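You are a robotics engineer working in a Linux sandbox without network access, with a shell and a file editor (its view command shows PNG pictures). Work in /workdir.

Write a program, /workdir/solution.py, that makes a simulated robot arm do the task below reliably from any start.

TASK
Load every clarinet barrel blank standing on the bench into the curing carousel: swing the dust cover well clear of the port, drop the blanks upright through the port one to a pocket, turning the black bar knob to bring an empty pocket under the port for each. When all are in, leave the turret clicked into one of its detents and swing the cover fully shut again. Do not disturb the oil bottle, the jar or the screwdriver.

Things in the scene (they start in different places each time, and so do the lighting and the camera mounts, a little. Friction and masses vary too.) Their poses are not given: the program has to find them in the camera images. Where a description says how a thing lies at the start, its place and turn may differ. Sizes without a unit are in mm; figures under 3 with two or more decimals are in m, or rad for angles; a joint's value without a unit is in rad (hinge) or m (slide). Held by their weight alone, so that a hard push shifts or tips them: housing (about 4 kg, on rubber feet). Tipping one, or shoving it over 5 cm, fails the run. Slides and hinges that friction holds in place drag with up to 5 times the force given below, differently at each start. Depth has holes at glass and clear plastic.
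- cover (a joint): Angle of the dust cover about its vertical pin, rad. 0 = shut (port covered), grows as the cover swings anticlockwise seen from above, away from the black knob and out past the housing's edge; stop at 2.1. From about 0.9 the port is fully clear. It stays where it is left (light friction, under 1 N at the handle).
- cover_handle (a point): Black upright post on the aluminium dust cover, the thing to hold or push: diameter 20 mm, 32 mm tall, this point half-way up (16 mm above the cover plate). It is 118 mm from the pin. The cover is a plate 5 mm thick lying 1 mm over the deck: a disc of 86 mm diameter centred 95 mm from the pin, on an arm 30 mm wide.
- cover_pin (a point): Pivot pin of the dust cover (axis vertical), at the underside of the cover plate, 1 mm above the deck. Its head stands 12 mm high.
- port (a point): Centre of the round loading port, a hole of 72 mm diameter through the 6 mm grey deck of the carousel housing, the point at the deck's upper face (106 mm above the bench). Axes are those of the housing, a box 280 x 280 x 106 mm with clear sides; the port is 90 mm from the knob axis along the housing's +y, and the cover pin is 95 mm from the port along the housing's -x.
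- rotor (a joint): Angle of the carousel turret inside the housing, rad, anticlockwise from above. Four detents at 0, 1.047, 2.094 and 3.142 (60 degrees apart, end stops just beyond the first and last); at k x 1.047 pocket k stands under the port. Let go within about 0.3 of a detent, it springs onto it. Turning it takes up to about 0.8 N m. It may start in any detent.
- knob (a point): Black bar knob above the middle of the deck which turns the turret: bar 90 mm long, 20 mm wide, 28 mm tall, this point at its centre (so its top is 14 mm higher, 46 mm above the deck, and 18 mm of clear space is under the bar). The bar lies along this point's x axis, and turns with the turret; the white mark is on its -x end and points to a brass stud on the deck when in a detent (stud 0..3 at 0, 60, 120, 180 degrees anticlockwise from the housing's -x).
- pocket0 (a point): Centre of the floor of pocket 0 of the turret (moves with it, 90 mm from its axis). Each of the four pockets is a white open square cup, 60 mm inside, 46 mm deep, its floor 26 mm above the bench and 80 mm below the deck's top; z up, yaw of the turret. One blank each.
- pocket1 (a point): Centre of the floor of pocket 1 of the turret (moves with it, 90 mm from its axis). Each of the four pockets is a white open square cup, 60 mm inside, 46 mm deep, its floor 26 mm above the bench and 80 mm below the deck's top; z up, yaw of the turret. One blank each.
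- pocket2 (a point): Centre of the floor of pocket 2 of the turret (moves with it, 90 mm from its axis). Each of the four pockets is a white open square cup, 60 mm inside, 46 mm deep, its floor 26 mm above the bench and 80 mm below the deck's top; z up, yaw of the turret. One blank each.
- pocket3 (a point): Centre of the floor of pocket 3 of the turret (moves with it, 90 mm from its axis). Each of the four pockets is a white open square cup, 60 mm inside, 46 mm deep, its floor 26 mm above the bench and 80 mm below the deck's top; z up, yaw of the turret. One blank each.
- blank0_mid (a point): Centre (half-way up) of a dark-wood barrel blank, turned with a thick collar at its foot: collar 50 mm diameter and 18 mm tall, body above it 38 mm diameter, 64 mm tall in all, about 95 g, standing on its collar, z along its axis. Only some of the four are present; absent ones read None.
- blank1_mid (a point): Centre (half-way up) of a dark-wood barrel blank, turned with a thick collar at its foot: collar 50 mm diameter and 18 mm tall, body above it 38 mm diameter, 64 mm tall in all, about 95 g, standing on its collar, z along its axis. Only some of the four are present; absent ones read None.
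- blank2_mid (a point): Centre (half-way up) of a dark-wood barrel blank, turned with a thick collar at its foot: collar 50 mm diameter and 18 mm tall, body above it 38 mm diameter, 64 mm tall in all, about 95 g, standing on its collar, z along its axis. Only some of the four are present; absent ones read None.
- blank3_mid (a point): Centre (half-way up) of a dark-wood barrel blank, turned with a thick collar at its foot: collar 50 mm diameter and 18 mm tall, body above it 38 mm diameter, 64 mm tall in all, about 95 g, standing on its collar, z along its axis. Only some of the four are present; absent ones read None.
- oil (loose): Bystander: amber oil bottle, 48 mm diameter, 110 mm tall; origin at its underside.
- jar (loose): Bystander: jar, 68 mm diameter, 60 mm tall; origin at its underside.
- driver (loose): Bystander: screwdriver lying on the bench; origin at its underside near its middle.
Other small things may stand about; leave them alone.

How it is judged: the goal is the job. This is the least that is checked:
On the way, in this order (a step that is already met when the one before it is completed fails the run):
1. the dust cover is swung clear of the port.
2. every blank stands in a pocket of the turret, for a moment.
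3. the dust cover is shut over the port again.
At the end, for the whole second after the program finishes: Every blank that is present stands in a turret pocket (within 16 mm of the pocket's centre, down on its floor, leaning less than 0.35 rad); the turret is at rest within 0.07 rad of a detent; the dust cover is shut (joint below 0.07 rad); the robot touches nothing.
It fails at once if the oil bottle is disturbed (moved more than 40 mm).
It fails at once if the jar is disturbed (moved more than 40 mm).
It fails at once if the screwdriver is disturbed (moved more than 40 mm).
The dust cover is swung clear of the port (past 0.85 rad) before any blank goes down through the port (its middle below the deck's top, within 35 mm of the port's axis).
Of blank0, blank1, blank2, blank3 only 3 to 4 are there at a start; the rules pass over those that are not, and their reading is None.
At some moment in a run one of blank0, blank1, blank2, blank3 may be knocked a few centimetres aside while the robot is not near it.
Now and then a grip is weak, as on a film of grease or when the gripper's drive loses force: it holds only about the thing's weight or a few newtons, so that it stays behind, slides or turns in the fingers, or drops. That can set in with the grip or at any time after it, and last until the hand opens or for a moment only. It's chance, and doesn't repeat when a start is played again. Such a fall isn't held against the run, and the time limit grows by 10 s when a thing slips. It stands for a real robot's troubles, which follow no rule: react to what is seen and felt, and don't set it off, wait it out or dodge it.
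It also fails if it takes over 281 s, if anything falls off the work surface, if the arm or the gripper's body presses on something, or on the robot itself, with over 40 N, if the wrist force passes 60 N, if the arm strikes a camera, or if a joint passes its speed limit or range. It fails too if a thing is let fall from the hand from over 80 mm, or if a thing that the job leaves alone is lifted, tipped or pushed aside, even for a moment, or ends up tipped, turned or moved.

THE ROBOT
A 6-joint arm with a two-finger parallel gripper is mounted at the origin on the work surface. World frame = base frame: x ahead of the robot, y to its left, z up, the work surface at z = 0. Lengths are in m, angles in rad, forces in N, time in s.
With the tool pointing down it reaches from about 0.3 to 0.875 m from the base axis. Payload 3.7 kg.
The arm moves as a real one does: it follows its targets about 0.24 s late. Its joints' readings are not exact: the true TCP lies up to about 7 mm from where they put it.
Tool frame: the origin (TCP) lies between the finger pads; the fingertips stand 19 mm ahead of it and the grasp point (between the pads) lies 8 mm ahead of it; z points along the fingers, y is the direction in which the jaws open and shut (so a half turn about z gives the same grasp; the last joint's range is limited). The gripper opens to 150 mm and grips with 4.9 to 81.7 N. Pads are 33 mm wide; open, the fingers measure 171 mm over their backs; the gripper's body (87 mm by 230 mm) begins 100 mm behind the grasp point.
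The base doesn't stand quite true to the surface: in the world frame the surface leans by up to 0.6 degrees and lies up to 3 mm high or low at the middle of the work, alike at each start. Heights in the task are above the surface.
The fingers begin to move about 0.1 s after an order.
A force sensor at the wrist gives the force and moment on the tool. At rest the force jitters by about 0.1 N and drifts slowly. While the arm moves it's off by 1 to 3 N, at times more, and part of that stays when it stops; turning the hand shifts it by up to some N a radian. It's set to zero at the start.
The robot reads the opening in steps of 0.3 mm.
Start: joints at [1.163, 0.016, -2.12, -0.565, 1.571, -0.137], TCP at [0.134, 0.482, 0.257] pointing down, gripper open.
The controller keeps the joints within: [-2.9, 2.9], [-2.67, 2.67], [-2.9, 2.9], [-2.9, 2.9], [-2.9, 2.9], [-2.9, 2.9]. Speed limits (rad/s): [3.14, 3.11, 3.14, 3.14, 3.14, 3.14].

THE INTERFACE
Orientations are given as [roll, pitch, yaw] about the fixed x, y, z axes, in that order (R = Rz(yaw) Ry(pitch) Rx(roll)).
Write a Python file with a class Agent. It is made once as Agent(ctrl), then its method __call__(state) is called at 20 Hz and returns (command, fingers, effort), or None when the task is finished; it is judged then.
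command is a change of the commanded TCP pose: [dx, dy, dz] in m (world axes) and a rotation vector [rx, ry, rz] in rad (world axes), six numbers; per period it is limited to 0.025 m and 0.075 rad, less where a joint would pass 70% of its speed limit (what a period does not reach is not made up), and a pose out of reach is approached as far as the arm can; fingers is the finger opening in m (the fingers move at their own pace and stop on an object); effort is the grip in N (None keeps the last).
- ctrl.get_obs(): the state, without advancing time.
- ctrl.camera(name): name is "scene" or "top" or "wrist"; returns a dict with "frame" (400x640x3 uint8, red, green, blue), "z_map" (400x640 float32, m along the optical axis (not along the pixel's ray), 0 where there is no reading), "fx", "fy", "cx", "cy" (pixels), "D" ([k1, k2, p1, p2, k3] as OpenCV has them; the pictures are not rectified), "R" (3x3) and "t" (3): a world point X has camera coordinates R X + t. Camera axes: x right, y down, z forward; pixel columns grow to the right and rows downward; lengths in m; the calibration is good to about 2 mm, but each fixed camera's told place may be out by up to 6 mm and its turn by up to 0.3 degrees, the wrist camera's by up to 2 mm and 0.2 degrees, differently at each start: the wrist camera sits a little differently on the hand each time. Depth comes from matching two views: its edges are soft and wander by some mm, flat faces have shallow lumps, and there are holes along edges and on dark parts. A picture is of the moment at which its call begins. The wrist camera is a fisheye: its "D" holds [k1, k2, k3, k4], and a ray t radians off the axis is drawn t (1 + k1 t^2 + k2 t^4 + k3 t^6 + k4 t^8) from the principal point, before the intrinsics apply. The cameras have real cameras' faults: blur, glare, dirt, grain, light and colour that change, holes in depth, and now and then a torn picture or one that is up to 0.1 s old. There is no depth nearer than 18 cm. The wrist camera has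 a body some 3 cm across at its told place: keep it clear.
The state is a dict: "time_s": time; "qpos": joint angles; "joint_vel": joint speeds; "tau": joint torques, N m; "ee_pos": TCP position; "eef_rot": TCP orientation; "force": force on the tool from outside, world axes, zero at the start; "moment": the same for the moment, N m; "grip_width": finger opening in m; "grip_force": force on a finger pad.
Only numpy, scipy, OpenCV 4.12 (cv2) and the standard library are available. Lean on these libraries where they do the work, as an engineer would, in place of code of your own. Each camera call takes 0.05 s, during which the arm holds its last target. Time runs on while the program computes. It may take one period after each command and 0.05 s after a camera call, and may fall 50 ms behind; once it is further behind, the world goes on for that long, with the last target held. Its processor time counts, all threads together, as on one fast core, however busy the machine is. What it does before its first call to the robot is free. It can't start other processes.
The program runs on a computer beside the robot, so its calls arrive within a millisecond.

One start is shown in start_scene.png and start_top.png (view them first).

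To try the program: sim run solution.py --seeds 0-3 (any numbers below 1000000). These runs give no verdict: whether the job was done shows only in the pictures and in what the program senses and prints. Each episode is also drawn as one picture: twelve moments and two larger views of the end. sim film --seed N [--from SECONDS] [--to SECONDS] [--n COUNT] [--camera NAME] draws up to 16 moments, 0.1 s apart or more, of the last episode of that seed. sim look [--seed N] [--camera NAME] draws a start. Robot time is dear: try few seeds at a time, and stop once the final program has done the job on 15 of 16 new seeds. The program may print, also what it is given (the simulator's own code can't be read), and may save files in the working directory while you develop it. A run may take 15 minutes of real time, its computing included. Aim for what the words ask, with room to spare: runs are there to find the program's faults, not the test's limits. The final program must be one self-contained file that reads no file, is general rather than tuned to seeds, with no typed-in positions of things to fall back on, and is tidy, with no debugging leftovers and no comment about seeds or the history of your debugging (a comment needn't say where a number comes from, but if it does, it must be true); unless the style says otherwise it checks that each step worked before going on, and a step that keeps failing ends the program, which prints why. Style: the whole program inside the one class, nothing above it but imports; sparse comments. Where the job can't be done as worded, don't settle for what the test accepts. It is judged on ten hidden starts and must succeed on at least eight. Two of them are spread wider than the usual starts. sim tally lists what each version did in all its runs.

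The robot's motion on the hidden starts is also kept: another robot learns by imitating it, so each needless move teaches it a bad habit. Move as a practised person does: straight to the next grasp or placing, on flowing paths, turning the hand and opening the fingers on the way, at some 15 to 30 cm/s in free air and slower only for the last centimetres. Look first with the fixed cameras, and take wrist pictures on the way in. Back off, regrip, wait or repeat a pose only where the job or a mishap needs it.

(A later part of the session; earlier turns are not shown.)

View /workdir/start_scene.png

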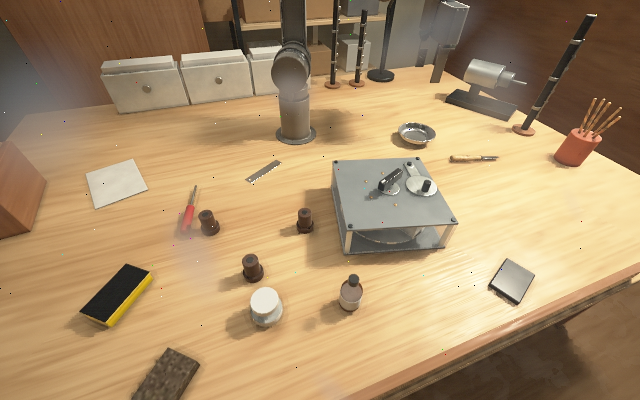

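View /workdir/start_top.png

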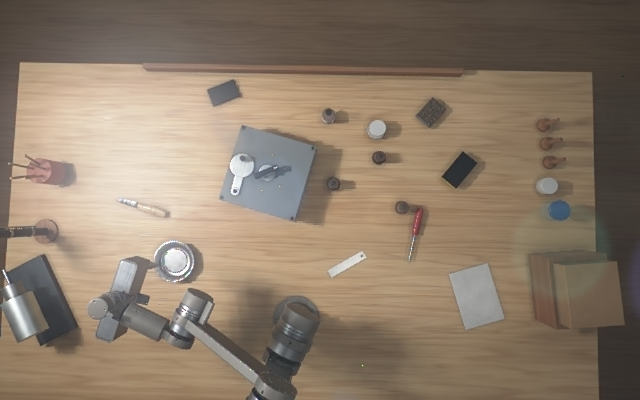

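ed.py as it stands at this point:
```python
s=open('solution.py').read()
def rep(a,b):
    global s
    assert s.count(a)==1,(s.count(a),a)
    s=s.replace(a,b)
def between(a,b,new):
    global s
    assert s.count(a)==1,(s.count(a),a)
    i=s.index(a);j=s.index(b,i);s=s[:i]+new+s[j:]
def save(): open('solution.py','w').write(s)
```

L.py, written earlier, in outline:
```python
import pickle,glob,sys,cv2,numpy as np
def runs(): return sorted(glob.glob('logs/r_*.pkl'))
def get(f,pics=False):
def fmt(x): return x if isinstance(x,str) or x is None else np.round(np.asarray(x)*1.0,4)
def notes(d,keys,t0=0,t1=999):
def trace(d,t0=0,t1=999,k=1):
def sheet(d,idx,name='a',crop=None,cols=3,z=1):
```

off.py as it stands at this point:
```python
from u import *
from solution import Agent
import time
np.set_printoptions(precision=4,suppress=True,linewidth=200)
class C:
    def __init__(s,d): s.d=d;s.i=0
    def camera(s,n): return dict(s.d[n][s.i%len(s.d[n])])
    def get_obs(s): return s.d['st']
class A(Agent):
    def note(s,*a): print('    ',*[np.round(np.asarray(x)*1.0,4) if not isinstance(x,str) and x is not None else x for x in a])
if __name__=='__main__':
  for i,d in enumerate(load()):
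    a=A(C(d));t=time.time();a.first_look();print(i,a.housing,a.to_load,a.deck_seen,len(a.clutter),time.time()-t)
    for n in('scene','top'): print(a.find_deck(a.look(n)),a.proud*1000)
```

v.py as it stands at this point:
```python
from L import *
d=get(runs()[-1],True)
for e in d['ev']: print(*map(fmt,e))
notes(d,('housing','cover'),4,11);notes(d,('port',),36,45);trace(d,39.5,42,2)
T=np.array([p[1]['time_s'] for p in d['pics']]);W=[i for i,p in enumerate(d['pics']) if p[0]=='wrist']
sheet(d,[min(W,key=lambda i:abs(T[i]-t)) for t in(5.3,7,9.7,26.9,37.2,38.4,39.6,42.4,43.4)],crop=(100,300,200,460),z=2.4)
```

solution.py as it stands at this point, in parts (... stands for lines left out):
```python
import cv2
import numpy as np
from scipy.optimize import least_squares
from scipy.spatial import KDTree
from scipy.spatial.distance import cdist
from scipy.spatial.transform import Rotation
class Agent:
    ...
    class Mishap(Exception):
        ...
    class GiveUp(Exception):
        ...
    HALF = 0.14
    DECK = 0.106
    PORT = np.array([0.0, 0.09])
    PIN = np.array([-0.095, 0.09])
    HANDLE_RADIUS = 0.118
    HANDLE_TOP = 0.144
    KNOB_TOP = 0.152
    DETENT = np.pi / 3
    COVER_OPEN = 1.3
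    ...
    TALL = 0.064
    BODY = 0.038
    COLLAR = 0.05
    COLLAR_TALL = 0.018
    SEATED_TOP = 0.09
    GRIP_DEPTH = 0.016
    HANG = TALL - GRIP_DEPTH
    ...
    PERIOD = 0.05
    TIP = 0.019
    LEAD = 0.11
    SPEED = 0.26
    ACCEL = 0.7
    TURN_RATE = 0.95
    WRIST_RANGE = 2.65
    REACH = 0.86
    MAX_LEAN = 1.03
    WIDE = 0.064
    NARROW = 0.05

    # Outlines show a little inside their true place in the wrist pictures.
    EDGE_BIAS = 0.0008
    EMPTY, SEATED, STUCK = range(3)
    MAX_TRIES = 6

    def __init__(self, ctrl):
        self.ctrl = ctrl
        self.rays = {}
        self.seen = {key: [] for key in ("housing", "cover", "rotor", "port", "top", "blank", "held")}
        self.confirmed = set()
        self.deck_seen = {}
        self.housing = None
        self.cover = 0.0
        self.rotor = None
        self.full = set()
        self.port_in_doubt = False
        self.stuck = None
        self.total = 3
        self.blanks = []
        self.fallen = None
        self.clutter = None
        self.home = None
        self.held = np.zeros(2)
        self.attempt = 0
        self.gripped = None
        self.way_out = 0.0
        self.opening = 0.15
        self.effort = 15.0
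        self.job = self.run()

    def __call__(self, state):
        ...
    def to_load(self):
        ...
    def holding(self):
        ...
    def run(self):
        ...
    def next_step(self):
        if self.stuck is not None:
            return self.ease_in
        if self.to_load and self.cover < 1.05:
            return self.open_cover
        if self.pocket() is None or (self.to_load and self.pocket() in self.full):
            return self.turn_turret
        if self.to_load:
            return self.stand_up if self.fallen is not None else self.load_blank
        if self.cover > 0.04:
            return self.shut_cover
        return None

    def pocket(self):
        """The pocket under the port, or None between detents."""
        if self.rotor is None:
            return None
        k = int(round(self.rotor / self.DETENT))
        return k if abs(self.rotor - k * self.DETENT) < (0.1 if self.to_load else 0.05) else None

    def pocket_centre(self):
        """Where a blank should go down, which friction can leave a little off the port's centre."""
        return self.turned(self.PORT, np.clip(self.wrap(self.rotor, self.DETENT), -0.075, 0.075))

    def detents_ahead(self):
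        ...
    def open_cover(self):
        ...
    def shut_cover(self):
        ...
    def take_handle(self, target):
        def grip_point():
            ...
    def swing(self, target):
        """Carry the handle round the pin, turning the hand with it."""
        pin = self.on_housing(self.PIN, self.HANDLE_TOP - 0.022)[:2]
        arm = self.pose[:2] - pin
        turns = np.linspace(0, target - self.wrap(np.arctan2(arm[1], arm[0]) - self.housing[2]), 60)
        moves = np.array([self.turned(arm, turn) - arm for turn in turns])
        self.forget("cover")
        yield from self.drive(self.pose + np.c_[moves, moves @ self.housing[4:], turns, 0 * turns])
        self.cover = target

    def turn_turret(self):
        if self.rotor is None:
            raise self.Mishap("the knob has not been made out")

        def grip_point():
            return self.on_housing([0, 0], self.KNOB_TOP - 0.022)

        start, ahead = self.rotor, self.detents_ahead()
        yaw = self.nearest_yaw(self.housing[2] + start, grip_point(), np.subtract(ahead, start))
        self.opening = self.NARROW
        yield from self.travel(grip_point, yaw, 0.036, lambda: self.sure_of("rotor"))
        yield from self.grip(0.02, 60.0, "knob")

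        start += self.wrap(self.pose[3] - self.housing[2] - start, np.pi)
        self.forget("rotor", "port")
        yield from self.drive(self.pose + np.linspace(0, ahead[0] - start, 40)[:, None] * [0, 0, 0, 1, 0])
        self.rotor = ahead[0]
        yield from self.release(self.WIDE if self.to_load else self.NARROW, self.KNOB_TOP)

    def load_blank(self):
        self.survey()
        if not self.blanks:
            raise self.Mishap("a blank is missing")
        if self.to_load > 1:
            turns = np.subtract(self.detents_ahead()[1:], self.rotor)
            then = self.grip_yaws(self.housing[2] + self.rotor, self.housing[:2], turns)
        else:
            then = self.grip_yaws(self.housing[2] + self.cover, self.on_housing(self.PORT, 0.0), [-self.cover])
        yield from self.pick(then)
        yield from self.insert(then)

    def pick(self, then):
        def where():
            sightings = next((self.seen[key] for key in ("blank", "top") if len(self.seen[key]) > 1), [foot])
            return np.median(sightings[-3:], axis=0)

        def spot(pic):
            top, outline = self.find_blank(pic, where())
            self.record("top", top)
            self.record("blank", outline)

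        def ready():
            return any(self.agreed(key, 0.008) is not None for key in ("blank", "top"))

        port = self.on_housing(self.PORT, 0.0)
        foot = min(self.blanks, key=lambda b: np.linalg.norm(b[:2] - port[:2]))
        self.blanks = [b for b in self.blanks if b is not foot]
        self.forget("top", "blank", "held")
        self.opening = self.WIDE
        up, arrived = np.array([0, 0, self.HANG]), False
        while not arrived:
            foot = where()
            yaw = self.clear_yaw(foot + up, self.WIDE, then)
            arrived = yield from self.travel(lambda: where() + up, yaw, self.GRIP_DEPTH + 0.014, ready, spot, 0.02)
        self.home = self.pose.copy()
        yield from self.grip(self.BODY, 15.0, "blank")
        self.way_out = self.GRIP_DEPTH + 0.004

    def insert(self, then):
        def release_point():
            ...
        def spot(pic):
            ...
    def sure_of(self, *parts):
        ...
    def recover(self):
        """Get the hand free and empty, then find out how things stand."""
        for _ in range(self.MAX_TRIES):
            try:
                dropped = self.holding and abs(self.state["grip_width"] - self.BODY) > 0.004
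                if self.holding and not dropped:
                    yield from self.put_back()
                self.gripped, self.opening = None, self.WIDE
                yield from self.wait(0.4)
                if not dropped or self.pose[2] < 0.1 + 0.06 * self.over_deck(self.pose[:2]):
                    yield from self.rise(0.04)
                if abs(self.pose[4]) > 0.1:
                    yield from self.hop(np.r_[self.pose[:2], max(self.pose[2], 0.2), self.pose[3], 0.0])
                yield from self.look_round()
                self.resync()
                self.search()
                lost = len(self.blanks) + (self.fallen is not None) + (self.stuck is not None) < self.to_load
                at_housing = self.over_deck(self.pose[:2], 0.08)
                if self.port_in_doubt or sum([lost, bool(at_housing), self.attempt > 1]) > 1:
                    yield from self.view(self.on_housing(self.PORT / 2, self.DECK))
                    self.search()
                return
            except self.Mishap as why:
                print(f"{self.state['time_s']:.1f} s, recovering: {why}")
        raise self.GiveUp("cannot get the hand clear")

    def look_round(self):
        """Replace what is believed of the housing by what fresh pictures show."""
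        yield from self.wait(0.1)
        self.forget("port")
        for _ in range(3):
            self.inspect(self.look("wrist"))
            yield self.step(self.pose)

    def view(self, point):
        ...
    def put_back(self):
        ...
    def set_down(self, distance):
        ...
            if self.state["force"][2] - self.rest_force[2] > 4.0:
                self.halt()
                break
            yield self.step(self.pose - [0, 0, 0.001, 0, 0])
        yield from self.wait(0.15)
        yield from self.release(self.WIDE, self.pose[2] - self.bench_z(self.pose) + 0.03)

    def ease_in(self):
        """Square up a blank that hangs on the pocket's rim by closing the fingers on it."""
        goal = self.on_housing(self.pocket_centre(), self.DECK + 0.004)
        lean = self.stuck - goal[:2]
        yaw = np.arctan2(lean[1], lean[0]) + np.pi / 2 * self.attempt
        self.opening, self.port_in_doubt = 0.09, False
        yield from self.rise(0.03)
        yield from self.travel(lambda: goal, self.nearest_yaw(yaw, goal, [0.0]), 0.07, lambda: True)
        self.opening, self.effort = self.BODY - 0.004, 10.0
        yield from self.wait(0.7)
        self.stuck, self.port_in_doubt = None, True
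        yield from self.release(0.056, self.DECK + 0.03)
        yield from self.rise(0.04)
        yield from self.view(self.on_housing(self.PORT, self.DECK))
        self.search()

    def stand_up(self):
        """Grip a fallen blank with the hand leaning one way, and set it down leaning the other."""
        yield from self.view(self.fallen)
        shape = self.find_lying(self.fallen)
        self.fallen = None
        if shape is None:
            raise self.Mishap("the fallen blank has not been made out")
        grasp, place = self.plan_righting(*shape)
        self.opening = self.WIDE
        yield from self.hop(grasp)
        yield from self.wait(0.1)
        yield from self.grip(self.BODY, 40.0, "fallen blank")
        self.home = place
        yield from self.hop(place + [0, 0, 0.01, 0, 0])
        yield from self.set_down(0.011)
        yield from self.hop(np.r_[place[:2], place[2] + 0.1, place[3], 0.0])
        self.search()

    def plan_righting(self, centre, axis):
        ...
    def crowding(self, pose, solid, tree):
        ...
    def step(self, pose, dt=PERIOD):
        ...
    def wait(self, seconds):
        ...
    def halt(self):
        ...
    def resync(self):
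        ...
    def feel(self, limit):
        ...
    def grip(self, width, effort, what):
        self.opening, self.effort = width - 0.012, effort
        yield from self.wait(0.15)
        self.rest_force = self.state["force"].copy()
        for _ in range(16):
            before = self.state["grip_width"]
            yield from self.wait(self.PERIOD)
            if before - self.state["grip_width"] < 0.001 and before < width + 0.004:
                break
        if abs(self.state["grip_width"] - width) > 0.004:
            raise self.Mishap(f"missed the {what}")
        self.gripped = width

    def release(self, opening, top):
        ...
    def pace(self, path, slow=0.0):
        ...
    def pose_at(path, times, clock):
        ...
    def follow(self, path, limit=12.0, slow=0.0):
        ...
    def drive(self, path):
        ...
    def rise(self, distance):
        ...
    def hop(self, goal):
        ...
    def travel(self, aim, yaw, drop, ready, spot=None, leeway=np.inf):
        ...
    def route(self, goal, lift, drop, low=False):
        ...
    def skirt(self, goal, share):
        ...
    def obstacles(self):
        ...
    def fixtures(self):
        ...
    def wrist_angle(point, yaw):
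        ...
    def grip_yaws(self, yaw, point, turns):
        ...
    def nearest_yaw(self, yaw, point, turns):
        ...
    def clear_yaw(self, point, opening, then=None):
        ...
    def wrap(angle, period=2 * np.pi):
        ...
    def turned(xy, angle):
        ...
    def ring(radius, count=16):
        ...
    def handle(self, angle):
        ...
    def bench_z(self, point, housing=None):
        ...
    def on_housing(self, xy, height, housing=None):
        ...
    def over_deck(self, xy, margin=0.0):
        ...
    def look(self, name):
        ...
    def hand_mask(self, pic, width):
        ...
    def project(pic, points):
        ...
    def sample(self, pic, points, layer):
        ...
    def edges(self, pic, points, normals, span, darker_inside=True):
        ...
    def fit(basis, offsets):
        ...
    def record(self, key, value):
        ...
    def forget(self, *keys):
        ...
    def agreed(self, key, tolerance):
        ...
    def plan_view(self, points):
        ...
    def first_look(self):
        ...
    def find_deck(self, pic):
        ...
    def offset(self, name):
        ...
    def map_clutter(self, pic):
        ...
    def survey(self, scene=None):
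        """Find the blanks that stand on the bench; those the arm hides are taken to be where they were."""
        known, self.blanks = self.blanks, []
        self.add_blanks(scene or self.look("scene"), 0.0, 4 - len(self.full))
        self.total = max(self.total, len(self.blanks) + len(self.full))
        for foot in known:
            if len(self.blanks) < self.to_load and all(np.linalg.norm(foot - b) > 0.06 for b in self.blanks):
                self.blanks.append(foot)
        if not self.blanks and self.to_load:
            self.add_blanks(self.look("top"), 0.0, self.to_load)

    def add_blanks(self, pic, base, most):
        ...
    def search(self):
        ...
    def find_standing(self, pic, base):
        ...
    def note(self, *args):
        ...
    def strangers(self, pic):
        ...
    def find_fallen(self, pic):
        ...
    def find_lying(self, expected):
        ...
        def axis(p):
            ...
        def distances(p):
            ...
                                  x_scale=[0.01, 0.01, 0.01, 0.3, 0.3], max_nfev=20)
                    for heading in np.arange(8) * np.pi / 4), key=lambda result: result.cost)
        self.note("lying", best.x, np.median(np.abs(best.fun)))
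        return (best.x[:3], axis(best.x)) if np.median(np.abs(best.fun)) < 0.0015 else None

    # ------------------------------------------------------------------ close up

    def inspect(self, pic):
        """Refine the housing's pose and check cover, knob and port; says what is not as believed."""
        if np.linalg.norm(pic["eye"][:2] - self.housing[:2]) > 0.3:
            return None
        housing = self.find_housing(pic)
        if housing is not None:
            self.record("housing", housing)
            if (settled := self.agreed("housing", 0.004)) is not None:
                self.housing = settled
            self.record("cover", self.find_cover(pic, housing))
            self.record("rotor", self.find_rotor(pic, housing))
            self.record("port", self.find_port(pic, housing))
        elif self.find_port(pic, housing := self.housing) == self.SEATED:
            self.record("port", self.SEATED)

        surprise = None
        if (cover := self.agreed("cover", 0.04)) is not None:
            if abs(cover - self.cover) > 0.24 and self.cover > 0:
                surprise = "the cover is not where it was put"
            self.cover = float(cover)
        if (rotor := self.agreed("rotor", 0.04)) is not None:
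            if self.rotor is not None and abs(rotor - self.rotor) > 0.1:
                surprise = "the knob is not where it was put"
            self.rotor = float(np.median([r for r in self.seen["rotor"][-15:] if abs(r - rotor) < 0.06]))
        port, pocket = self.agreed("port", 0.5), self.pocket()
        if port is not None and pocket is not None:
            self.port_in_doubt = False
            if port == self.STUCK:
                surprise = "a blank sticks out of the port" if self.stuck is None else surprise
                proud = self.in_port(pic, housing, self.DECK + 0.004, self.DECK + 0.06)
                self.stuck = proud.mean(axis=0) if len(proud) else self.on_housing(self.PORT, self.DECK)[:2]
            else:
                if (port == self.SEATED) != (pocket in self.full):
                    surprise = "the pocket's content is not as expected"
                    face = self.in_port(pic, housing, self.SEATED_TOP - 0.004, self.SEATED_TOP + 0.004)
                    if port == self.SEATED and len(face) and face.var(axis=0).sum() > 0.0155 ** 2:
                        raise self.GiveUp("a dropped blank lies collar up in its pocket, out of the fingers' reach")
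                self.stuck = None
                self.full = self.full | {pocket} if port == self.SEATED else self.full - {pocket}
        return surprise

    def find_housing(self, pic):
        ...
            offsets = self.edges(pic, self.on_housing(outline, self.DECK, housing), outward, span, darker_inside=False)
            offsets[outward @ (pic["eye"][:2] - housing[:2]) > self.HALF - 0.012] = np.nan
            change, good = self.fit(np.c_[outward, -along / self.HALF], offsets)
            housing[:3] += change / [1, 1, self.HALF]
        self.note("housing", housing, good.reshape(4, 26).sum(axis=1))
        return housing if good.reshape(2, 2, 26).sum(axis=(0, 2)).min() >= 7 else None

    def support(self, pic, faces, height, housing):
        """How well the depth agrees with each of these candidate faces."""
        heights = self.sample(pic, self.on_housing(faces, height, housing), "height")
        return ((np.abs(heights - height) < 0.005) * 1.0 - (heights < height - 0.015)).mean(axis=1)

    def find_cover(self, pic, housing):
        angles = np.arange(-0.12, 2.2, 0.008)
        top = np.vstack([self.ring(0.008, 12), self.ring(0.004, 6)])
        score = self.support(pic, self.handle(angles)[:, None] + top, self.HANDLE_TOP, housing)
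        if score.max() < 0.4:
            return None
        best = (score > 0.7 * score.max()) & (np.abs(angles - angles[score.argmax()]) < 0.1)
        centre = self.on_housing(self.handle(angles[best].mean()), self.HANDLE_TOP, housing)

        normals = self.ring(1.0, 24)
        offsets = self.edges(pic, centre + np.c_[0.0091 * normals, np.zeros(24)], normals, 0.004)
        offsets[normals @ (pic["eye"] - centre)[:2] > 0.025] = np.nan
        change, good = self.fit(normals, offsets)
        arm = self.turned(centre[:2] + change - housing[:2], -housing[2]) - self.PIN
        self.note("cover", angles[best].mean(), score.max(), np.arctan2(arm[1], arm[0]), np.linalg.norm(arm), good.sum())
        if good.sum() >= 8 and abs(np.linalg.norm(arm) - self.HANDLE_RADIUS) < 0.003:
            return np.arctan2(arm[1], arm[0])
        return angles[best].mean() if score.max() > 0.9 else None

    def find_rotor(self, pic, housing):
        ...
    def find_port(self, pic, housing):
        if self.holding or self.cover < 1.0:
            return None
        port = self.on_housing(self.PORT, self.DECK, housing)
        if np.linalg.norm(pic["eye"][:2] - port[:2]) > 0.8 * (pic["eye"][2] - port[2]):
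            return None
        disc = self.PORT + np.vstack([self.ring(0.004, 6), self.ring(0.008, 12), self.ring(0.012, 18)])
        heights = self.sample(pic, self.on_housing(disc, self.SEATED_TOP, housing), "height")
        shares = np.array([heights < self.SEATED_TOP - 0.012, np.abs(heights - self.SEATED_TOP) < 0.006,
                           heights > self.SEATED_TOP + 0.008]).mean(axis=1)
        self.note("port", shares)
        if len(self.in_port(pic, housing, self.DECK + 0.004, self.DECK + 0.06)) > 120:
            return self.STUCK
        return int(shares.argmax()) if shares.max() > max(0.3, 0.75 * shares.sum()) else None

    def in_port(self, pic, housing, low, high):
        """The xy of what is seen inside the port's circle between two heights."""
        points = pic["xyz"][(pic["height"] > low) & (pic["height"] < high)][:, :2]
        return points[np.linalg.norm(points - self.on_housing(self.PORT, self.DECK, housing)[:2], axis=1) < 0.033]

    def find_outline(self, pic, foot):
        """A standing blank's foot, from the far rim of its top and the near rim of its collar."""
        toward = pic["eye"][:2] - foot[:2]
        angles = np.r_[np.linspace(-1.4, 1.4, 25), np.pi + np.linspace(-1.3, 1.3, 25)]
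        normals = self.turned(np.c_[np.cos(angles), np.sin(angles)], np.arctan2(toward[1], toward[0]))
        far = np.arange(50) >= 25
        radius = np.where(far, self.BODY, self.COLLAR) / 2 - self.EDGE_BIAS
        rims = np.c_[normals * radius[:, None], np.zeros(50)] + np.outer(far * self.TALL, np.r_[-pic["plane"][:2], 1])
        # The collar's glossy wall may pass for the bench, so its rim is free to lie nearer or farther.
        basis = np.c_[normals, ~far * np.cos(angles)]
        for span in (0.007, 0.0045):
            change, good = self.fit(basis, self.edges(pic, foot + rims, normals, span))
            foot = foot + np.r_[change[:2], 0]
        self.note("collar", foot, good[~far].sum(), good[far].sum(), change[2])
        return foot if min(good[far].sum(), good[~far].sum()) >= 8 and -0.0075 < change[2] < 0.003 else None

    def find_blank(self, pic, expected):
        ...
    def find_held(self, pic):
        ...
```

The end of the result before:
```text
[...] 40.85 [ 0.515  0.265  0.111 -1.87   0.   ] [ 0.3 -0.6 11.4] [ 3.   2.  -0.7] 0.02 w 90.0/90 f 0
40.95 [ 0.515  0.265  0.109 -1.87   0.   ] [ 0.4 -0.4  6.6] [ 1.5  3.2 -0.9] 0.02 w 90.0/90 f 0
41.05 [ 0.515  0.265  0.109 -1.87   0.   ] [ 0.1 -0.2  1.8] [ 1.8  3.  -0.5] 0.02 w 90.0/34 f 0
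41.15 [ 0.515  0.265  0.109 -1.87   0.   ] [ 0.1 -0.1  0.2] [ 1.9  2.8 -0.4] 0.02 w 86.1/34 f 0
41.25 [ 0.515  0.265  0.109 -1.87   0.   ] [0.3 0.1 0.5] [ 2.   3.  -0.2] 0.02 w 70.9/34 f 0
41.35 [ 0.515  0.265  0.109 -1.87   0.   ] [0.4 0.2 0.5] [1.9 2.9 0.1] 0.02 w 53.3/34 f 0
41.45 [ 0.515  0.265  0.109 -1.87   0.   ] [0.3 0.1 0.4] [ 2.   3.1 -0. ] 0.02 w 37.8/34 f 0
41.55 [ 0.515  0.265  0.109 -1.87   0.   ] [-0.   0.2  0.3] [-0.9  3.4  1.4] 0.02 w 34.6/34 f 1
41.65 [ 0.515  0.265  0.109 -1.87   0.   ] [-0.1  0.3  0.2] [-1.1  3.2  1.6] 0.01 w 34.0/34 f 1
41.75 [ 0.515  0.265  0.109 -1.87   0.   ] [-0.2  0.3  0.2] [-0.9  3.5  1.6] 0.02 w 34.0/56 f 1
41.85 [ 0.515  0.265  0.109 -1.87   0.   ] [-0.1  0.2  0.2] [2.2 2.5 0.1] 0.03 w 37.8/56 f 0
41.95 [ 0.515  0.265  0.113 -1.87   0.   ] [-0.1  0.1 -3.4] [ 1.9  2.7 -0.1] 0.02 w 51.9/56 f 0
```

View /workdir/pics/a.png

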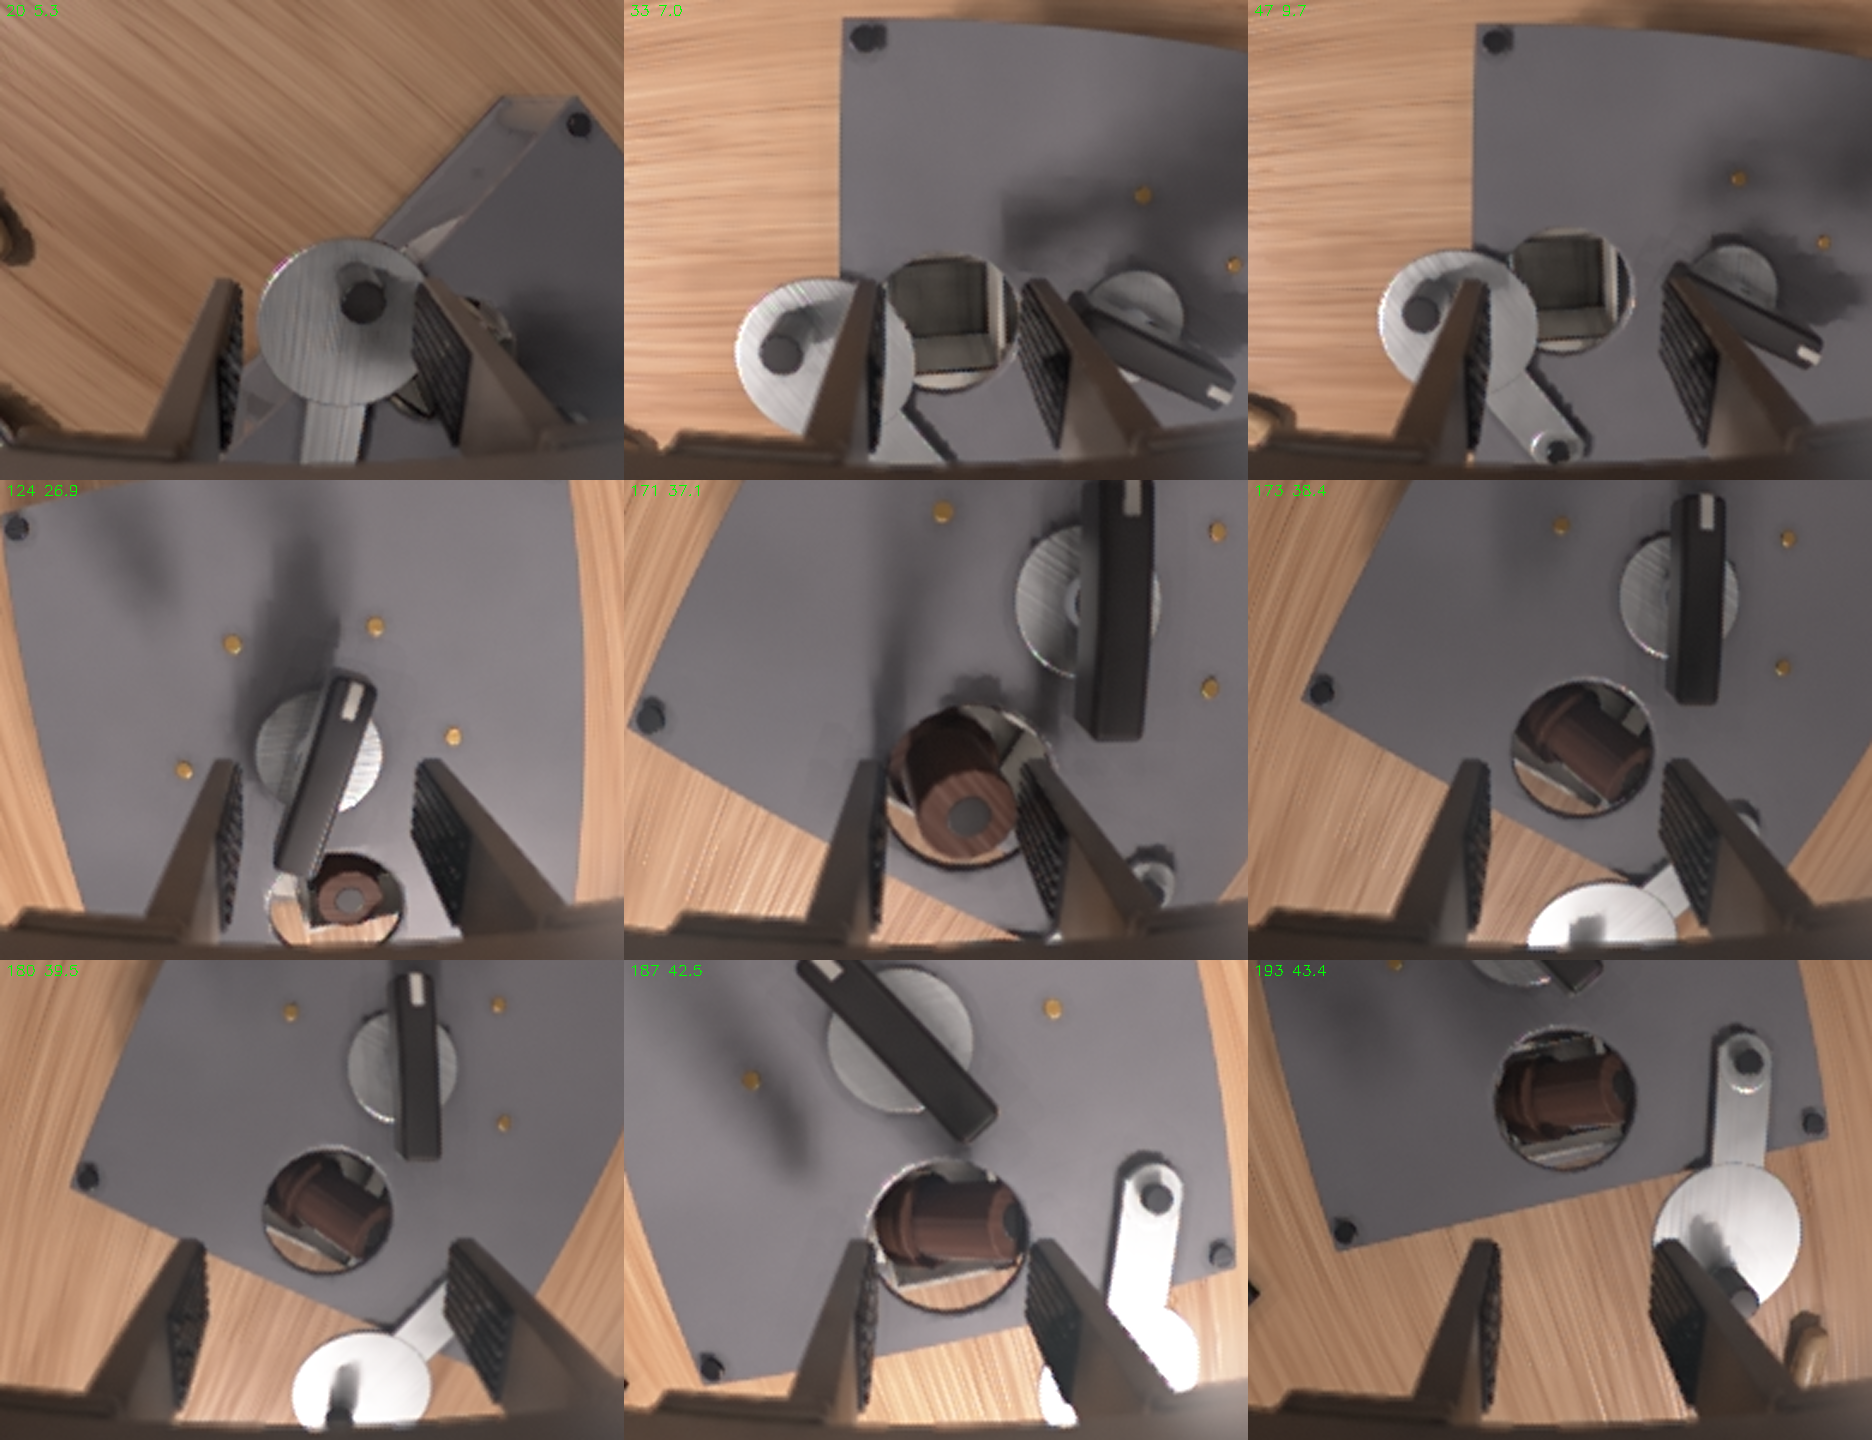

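```bash
cd /workdir; python3 - <<'E'
from ed import *
import ed
between("    def ease_in(self):","    def stand_up(","")
rep("        self.stuck = None\n        self.total","        self.blocked = False\n        self.total")
rep('''        if self.stuck is not None:
            return self.ease_in
''','')
rep("EMPTY, SEATED, STUCK","EMPTY, SEATED, BLOCKED")
rep("(0.1 if self.to_load else 0.05)","(0.075 if self.to_load else 0.05)")
rep('''        """Where a blank should go down, which friction can leave a little off the port's centre."""
        return self.turned(self.PORT, np.clip(self.wrap(self.rotor, self.DETENT), -0.075, 0.075))
''','''        """Friction can hold the pocket a little off the port's centre."""
        return self.turned(self.PORT, self.wrap(self.rotor, self.DETENT))
''')
rep(" + (self.stuck is not None) < self.to_load"," < self.to_load")
rep('''        if not self.blanks:
            raise self.Mishap("a blank is missing")
''','''        port = self.on_housing(self.PORT, 0.0)
        self.blanks.sort(key=lambda foot: np.linalg.norm(foot[:2] - port[:2]))
        if self.blocked and not (self.blanks and np.linalg.norm(self.blanks[0][:2] - port[:2]) < 0.07):
            raise self.Mishap("a blank is jammed in the port, where the fingers cannot take it")
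        if not self.blanks:
            raise self.Mishap("a blank is missing")
''')
rep("self.cover, self.on_housing(self.PORT, 0.0), [-self.cover])","self.cover, port, [-self.cover])")
rep('''        port = self.on_housing(self.PORT, 0.0)
        foot = min(self.blanks, key=lambda b: np.linalg.norm(b[:2] - port[:2]))
        self.blanks = [b for b in self.blanks if b is not foot]
''','''        foot = self.blanks.pop(0)
''')
rep('''        self.gripped = width
''','''        self.gripped, self.blocked = width, False
        self.forget("port")
''')
rep('self.forget("rotor", "port")','self.forget("rotor")')
rep('''        yield from self.drive(self.pose + np.c_[moves, moves @ self.housing[4:], turns, 0 * turns])
        self.cover = target
''','''        start_yaw = self.pose[3]
        try:
            yield from self.drive(self.pose + np.c_[moves, moves @ self.housing[4:], turns, 0 * turns])
        finally:
            self.cover = target - turns[-1] + self.pose[3] - start_yaw
''')
rep('''self.inspect(self.look("wrist"))''','''self.inspect(self.look("wrist"), still=True)''')
rep("def inspect(self, pic):","def inspect(self, pic, still=False):")
between("        housing = self.find_housing(pic)\n","\n        surprise = None",'''        housing = self.find_housing(pic)
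        self.record("housing", housing)
        if (settled := self.agreed("housing", 0.004)) is not None:
            self.housing = settled
        # A picture taken on the move may be old, so it counts only where the housing was found in it.
        if housing is None and still and "housing" in self.confirmed:
            housing = self.housing
        if housing is not None:
            self.record("cover", self.find_cover(pic, housing))
            self.record("rotor", self.find_rotor(pic, housing))
            self.record("port", self.find_port(pic, housing))
        elif self.find_port(pic, self.housing) == self.SEATED:
            self.record("port", self.SEATED)
''')
between("        port, pocket = self.agreed(","        return surprise",'''        port, pocket = self.agreed("port", 0.5), self.pocket()
        if port is not None and pocket is not None:
            if port == self.BLOCKED and not self.blocked:
                surprise = "something blocks the port"
            elif (port == self.SEATED) != (pocket in self.full):
                surprise = "the pocket's content is not as expected"
                face = self.in_port(pic, self.SEATED_TOP - 0.004, self.SEATED_TOP + 0.004)
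                if port == self.SEATED and len(face) and face.var(axis=0).sum() > 0.0155 ** 2:
                    raise self.GiveUp("a dropped blank stands collar up in its pocket, out of the fingers' reach")
            self.port_in_doubt, self.blocked = False, port == self.BLOCKED
            self.full = self.full | {pocket} if port == self.SEATED else self.full - {pocket}
''')
between('''        if len(self.in_port(pic, housing, self.DECK''',"    def find_outline(",'''        if shares[2] > 0.15 or len(self.in_port(pic, self.DECK + 0.012, self.DECK + 0.07)) > 200:
            return self.BLOCKED
        return int(shares.argmax()) if shares.max() > max(0.3, 0.75 * shares.sum()) else None

    def in_port(self, pic, low, high):
        """The xy of what is seen inside the port's circle between two heights."""
        points = pic["xyz"][(pic["height"] > low) & (pic["height"] < high)][:, :2]
        return points[np.linalg.norm(points - self.on_housing(self.PORT, self.DECK)[:2], axis=1) < 0.033]

''')
between("    def support(","    def find_cover(",'''    def support(self, pic, faces, height, housing):
        """How well the depth, or darkness where there is none, agrees with each candidate black face."""
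        points = self.on_housing(faces, height, housing)
        heights, grey = self.sample(pic, points, "height"), self.sample(pic, points, "grey")
        dark = np.isnan(heights) & (grey < 0.55 * np.percentile(np.nan_to_num(grey), 85))
        return ((np.abs(heights - height) < 0.005) + 0.5 * dark - (heights < height - 0.015)).mean(axis=1)

''')
save()
E
cat > replay.py <<'E'
from L import *
from solution import Agent
from off import C
for f in runs()[-int(sys.argv[1]):]:
    d=get(f,True);c=C(None);a=Agent(c);L=d['log'];out=[];ports=[];cv_=[];ro=[];nh=0;n=0
    for i,(nm,st,p) in enumerate(d['pics'][:-3]):
        if nm!='wrist': continue
        l=[l for l in L if l['npic']>i]
        if not l: continue
        l=l[0];a.housing=l['housing'];a.rotor=l['rotor'];a.cover=l['cover'];a.gripped=a.BODY if l['hold'] else None
        c.d={'wrist':[p],'st':st};pic=a.look('wrist')
        if np.linalg.norm(pic['eye'][:2]-a.housing[:2])>.3: continue
        h=a.find_housing(pic);n+=1
        if h is None: continue
        nh+=1;x,y,z=a.find_cover(pic,h),a.find_rotor(pic,h),a.find_port(pic,h)
        if x is not None and a.cover: cv_.append((abs(x-a.cover),st['time_s']))
        if y is not None and a.rotor is not None: ro.append((abs(y-a.rotor),st['time_s']))
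        if z is not None and a.pocket() is not None and z!=(a.pocket() in l['full']): ports.append((round(st['time_s'],1),z))
    print(f[7:-4],n,nh,'cover',len(cv_),[(round(e,2),round(t,1)) for e,t in np.array(cv_).tolist() if e>.04],'rotor',len(ro),[(round(e,2),round(t,1)) for e,t in np.array(ro).tolist() if e>.04],'port',ports[:8])
E
python3 replay.py 10
```

```text
222527_491_173 168 114 cover 59 [] rotor 57 [] port []
222814_491_173 118 72 cover 30 [] rotor 48 [] port []
222828_618_194 160 129 cover 39 [] rotor 85 [(0.05, 22.7)] port []
223146_556_90 227 165 cover 60 [] rotor 110 [] port [(17.6, 1)]
223522_472_135 184 109 cover 49 [] rotor 84 [(0.04, 37.5)] port []
223784_578_73 133 80 cover 50 [] rotor 54 [] port []
223786_580_73 142 88 cover 30 [] rotor 62 [] port []
223835_597_102 168 100 cover 47 [] rotor 62 [] port []
223842_514_168 151 93 cover 59 [] rotor 61 [(0.05, 35.0)] port []
224314_521_166 291 249 cover 28 [(0.62, 6.1), (0.62, 6.5)] rotor 220 [] port [(37.1, 2), (37.3, 2), (38.4, 2), (38.5, 2), (38.5, 2), (38.6, 2), (39.2, 2), (39.4, 2)]
```

```bash
cd /workdir; cat > v.py <<'E'
from L import *
from solution import Agent
for f in runs()[-7:]:
    d=get(f);L=d['log'];out=[]
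    for a,b in zip(L,L[3:]):
        if np.abs(a['pose']-b['pose']).max()<1e-6 and b['st']['grip_force']==0 and a['op']<a['st']['grip_width']-.01 and abs(b['pose'][4])<.01:
            st=b['st'];out.append((round(st['time_s']),*((st['ee_pos']-[0,0,.019]-b['pose'][:3])*1000).round(1).tolist(),round(float(Agent.wrap(st['eef_rot'][2]-b['pose'][3]))*1000)))
    print(f[7:-4],list({o[0]:o for o in out}.values()))
    Q=np.array([l['st']['qpos'] for l in L]);print('   ',Q.min(0).round(2),Q.max(0).round(2),np.abs([l['st']['joint_vel'] for l in L]).max(0).round(2))
E
python3 v.py
```

```text
223146_556_90 [(3, 0.6, 0.5, 1.2, 0), (7, 0.4, 0.4, 0.9, 0), (12, 1.1, -0.1, -10.8, 0), (15, 0.8, -0.2, 1.2, 0), (17, -1.6, -9.8, 4.1, 4), (20, -0.0, -0.2, -0.7, 0), (21, 0.1, 0.0, -0.6, 0), (25, -0.3, -0.1, -0.6, 0), (27, -2.2, -11.3, -5.5, 58), (30, -0.2, 0.2, -0.6, 0), (35, -0.0, 0.1, -0.4, 0), (40, -0.1, -0.2, -0.5, 0), (42, -4.6, -13.3, -2.1, 29), (46, 0.2, -0.2, 0.5, 0), (50, 0.0, 0.1, -0.1, 1), (55, 0.1, 0.4, 0.2, 1), (61, -0.1, 0.2, -0.3, 0)]
    [-0.84 -0.08 -2.47 -1.36  1.57 -1.3 ] [ 1.16  0.76 -1.67 -0.47  1.57  2.41] [0.56 0.77 0.6  1.07 0.25 1.44]
223522_472_135 [(3, 0.7, 0.3, 1.1, -1), (7, 0.5, 0.4, 1.2, 0), (11, 0.5, 0.2, 0.9, 0), (33, 0.8, -0.0, 0.5, 0), (38, 0.4, -0.3, 0.1, 0), (39, 0.7, -0.1, 0.4, 0), (43, 0.6, -0.1, 0.4, 0), (65, -0.0, 0.2, 0.1, 0), (69, 0.1, 0.1, 0.2, 0), (74, 0.1, -0.1, 0.2, 0), (80, 0.1, -0.1, 0.2, 0), (85, 0.1, 0.3, 0.1, 1), (91, -0.1, 0.2, -0.1, 0)]
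    [-1.28 -0.27 -2.76 -2.9   0.64 -2.12] [ 1.16  1.38 -1.27 -0.06  2.57  1.33] [0.73 1.03 1.09 1.58 0.62 1.37]
223784_578_73 [(3, 0.4, 0.3, 0.8, -1), (4, 0.5, 0.4, 1.0, 0), (8, 0.5, 0.4, 1.1, 0), (11, 0.5, 0.2, 1.4, 0), (16, 0.5, 0.1, 0.9, 0), (21, 0.2, 0.2, 1.1, 0), (26, 0.4, 0.3, 0.8, 0), (31, 0.6, 0.5, 1.1, 1), (37, 0.3, 0.5, 0.7, 0)]
    [-0.78 -0.08 -2.34 -1.27  1.57 -2.39] [ 1.16  0.71 -1.67 -0.46  1.58  0.26] [0.56 0.69 0.7  0.95 0.12 1.39]
223786_580_73 [(4, 0.4, 0.5, 0.9, 0), (8, 0.5, 0.4, 1.0, 0), (11, 0.2, 0.3, 0.7, 0), (12, 0.5, 0.3, 0.9, 0), (17, 0.5, 0.4, 0.9, 0), (21, 0.5, 0.4, 0.9, 1), (26, 0.5, 0.4, 1.0, 0), (31, 0.6, 0.5, 1.0, 1), (36, 0.0, 0.3, 0.5, -1), (37, 0.3, 0.4, 0.7, -1)]
    [-0.75 -0.08 -2.35 -1.28  1.57 -1.22] [ 1.16  0.62 -1.68 -0.46  1.57  2.55] [0.56 0.67 0.59 0.87 0.07 1.4 ]
223835_597_102 [(3, 0.5, 0.4, 1.1, 0), (8, 0.5, 0.7, 1.0, 0), (11, 0.3, 0.1, 0.8, -1), (16, 0.4, 0.5, 0.8, 0), (21, 0.5, 0.6, 1.2, 1), (27, 0.5, 0.3, 1.0, 0), (32, 0.3, 0.5, 0.6, 0), (37, 0.3, 0.7, 0.7, 0), (42, 0.4, 0.5, 0.8, 0), (48, 0.4, 0.5, 0.8, 0)]
    [-0.76 -0.07 -2.14 -1.15  1.57 -2.16] [ 1.16  0.77 -1.59 -0.46  1.57  0.99] [0.56 0.54 0.72 0.72 0.1  0.98]
223842_514_168 [(3, 0.6, 0.5, 1.0, 0), (7, 0.4, 0.3, 0.8, 0), (8, 0.5, 0.4, 1.0, 0), (11, 0.5, 0.5, 1.0, 0), (17, 0.5, 0.3, 0.9, 0), (22, 0.4, 0.5, 0.7, 0), (27, 0.4, 0.5, 0.9, 0), (33, 0.4, 0.1, 1.1, 0), (45, 0.2, -0.1, 0.0, 0), (51, 0.2, 0.0, 0.2, 0)]
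    [-0.85 -0.11 -2.37 -1.29  1.57 -2.59] [ 1.16  0.58 -1.83 -0.45  1.58  0.27] [0.57 0.56 0.7  0.86 0.1  1.31]
224314_521_166 [(3, 0.4, 0.4, 0.7, 0), (14, 0.0, 0.3, 0.6, 1), (19, -0.0, -0.0, 0.6, 0), (25, 0.2, -0.0, 0.5, 0), (28, 0.5, -0.0, 0.3, -1), (33, 0.5, -0.0, 0.2, 1), (41, 0.3, 0.1, 0.5, 0)]
    [-0.64 -0.01 -2.3  -1.25  1.57 -0.66] [ 1.16  0.66 -1.8  -0.52  1.57  2.4 ] [0.55 0.5  0.67 0.69 0.04 1.29]
```

```bash
cd /workdir; cat > v.py <<'E'
from L import *
from solution import Agent
from scipy.spatial.transform import Rotation as Ro
from scipy.optimize import least_squares
S=[]
for f in runs()[-7:]:
    d=get(f);L=d['log'];P=np.array([l['pose'][:3] for l in L]);e=[]
    for i in range(12,len(L)):
        st=L[i]['st'];tip=st['ee_pos']+Ro.from_euler('xyz',st['eef_rot']).apply([0,0,.019])
        e.append(np.linalg.norm(np.linspace(P[i-12:i-1],P[i-11:i],8)-tip,axis=2).min())
    e=np.array(e)*1000;print(f[7:-4],np.percentile(e,[50,90,99,100]).round(1),[round(L[12+i]['st']['time_s'],1) for i in np.flatnonzero(e>6)][:20])
    if '472' in f:
        S=L
        for l in L[::6]:
            if l['st']['qpos'][3]<-2.3 or l['st']['qpos'][2]<-2.6: print(round(l['st']['time_s'],1),l['pose'],l['st']['qpos'])
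Q=np.array([l['st']['qpos'] for l in S]);X=np.array([l['st']['ee_pos'] for l in S]);R=Ro.from_euler('xyz',[l['st']['eef_rot'] for l in S]);Z=R.apply([0,0,1])
q1,q2,q3,q4=Q[:,:4].T
er=np.c_[np.cos(q1),np.sin(q1),0*q1];et=np.c_[-np.sin(q1),np.cos(q1),0*q1];ez=np.array([0,0,1.])
dirv=lambda a:np.sin(a)[:,None]*er+np.cos(a)[:,None]*ez
a3=q2-q3;a4=q2-q3+q4
for sg in(1,-1):
  a4=q2-q3+sg*q4
  B=np.stack([ez+0*er,dirv(q2),dirv(a3),dirv(a4),et,Z],-1).reshape(-1,6);x=np.linalg.lstsq(B,X.ravel(),rcond=None)[0];print(sg,x,(B@x-X.ravel()).std())
E
python3 v.py
```

```text
223146_556_90 [1.1 2.7 3.9 4.7] []
223522_472_135 [ 1.1  3.2 65.7 66.6] [14.0, 14.1, 14.1, 14.2, 14.2, 14.2, 14.3, 14.3, 14.4, 14.4, 14.5, 14.6, 14.6, 14.7, 14.7, 14.8, 14.8, 14.8, 14.9, 14.9]
13.2 [ 0.4973 -0.1531  0.1846  0.0178 -0.6006] [-0.5704  0.3849 -2.6275 -1.8769  1.8462 -0.5268]
13.6 [ 0.4944 -0.156   0.1837  0.0178 -0.7454] [-0.6376  0.6388 -2.724  -2.3473  1.957  -0.5438]
13.8 [ 0.4918 -0.1586  0.182   0.0178 -0.873 ] [-0.7011  0.9186 -2.7602 -2.7624  2.0645 -0.5471]
14.2 [ 0.4896 -0.1608  0.1783  0.0178 -0.9837] [-0.7555  1.0152 -2.7126 -2.8835  2.1628 -0.5475]
14.4 [ 0.4893 -0.1611  0.1462  0.0178 -1.    ] [-0.7912  1.0506 -2.6462 -2.8948  2.2279 -0.5479]
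14.8 [ 0.4893 -0.1611  0.1022  0.0178 -1.    ] [-0.7924  1.1625 -2.5597 -2.8972  2.2326 -0.5615]
15.1 [ 0.4893 -0.1611  0.0841  0.0178 -1.    ] [-0.7936  1.2298 -2.504  -2.8987  2.2346 -0.5691]
15.3 [ 0.4893 -0.1611  0.0832  0.0178 -1.    ] [-0.7942  1.2507 -2.4854 -2.8989  2.2357 -0.5715]
15.7 [ 0.4893 -0.1611  0.0832  0.0178 -1.    ] [-0.7942  1.2499 -2.4851 -2.8965  2.2357 -0.5718]
15.9 [ 0.4893 -0.1611  0.0845  0.0178 -1.    ] [-0.7943  1.2493 -2.4849 -2.8957  2.2357 -0.5718]
16.2 [ 0.4893 -0.1611  0.1174  0.0178 -1.    ] [-0.7943  1.2123 -2.5019 -2.8734  2.2353 -0.5718]
16.6 [ 0.4893 -0.1611  0.131   0.0178 -1.    ] [-0.7943  1.1078 -2.5435 -2.8166  2.2354 -0.5718]
16.9 [ 0.4893 -0.1611  0.1457  0.0178 -0.9229] [-0.791   1.0288 -2.568  -2.7389  2.2221 -0.5768]
17.1 [ 0.4893 -0.1611  0.1562  0.0178 -0.7961] [-0.7544  0.8059 -2.5897 -2.4485  2.1386 -0.5999]
26.4 [ 0.4337 -0.3232  0.1923  0.033  -0.9245] [-1.1012  0.6568 -2.6436 -2.2006  2.3152 -0.9241]
26.6 [ 0.4152 -0.3344  0.178   0.0707 -1.0241] [-1.214   0.7666 -2.6707 -2.2744  2.4725 -1.0668]
26.9 [ 0.4142 -0.3351  0.1239  0.073  -1.03  ] [-1.2761  0.9101 -2.6685 -2.3619  2.5584 -1.1583]
27.2 [ 0.4142 -0.3351  0.0754  0.073  -1.03  ] [-1.2763  1.1845 -2.5923 -2.5538  2.5603 -1.1594]
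27.6 [ 0.4142 -0.3351  0.0557  0.073  -1.03  ] [-1.2763  1.3021 -2.5413 -2.6231  2.5603 -1.1594]
27.9 [ 0.4142 -0.3351  0.0501  0.073  -1.03  ] [-1.2763  1.3422 -2.5198 -2.6424  2.5615 -1.1591]
28.1 [ 0.4142 -0.3351  0.0441  0.073  -1.03  ] [-1.2766  1.361  -2.5083 -2.6497  2.5617 -1.159 ]
28.4 [ 0.4142 -0.3351  0.0431  0.073  -1.03  ] [-1.2771  1.3741 -2.4994 -2.6575  2.567  -1.1588]
28.8 [ 0.4142 -0.3351  0.0571  0.073  -1.03  ] [-1.2771  1.3738 -2.5002 -2.654   2.5621 -1.1589]
29.1 [ 0.4142 -0.3351  0.0906  0.073  -1.0158] [-1.2771  1.2691 -2.5596 -2.6081  2.5621 -1.1588]
29.4 [ 0.4142 -0.3351  0.1005  0.073  -0.9056] [-1.2572  1.137  -2.6056 -2.5101  2.5021 -1.1561]
29.6 [ 0.4142 -0.3351  0.1094  0.073  -0.7757] [-1.2079  0.9557 -2.6274 -2.3304  2.3784 -1.1417]
29.9 [ 0.4142 -0.3351  0.1184  0.073  -0.6274] [-1.1452  0.7516 -2.616  -2.0875  2.2353 -1.1145]
223784_578_73 [1.2 2.9 4.  5.3] []
223786_580_73 [1.3 3.  4.5 5. ] []
223835_597_102 [1.2 3.3 4.4 5.5] []
223842_514_168 [1.2 2.9 4.  5.1] []
224314_521_166 [0.7 1.9 3.  4.8] []
1 [0.2746 0.4156 0.3268 0.2126 0.0682 0.2578] 5.751920147921928e-16
-1 [0.3205 0.6291 0.5114 0.0534 0.0627 0.3159] 0.051503459286436654
```

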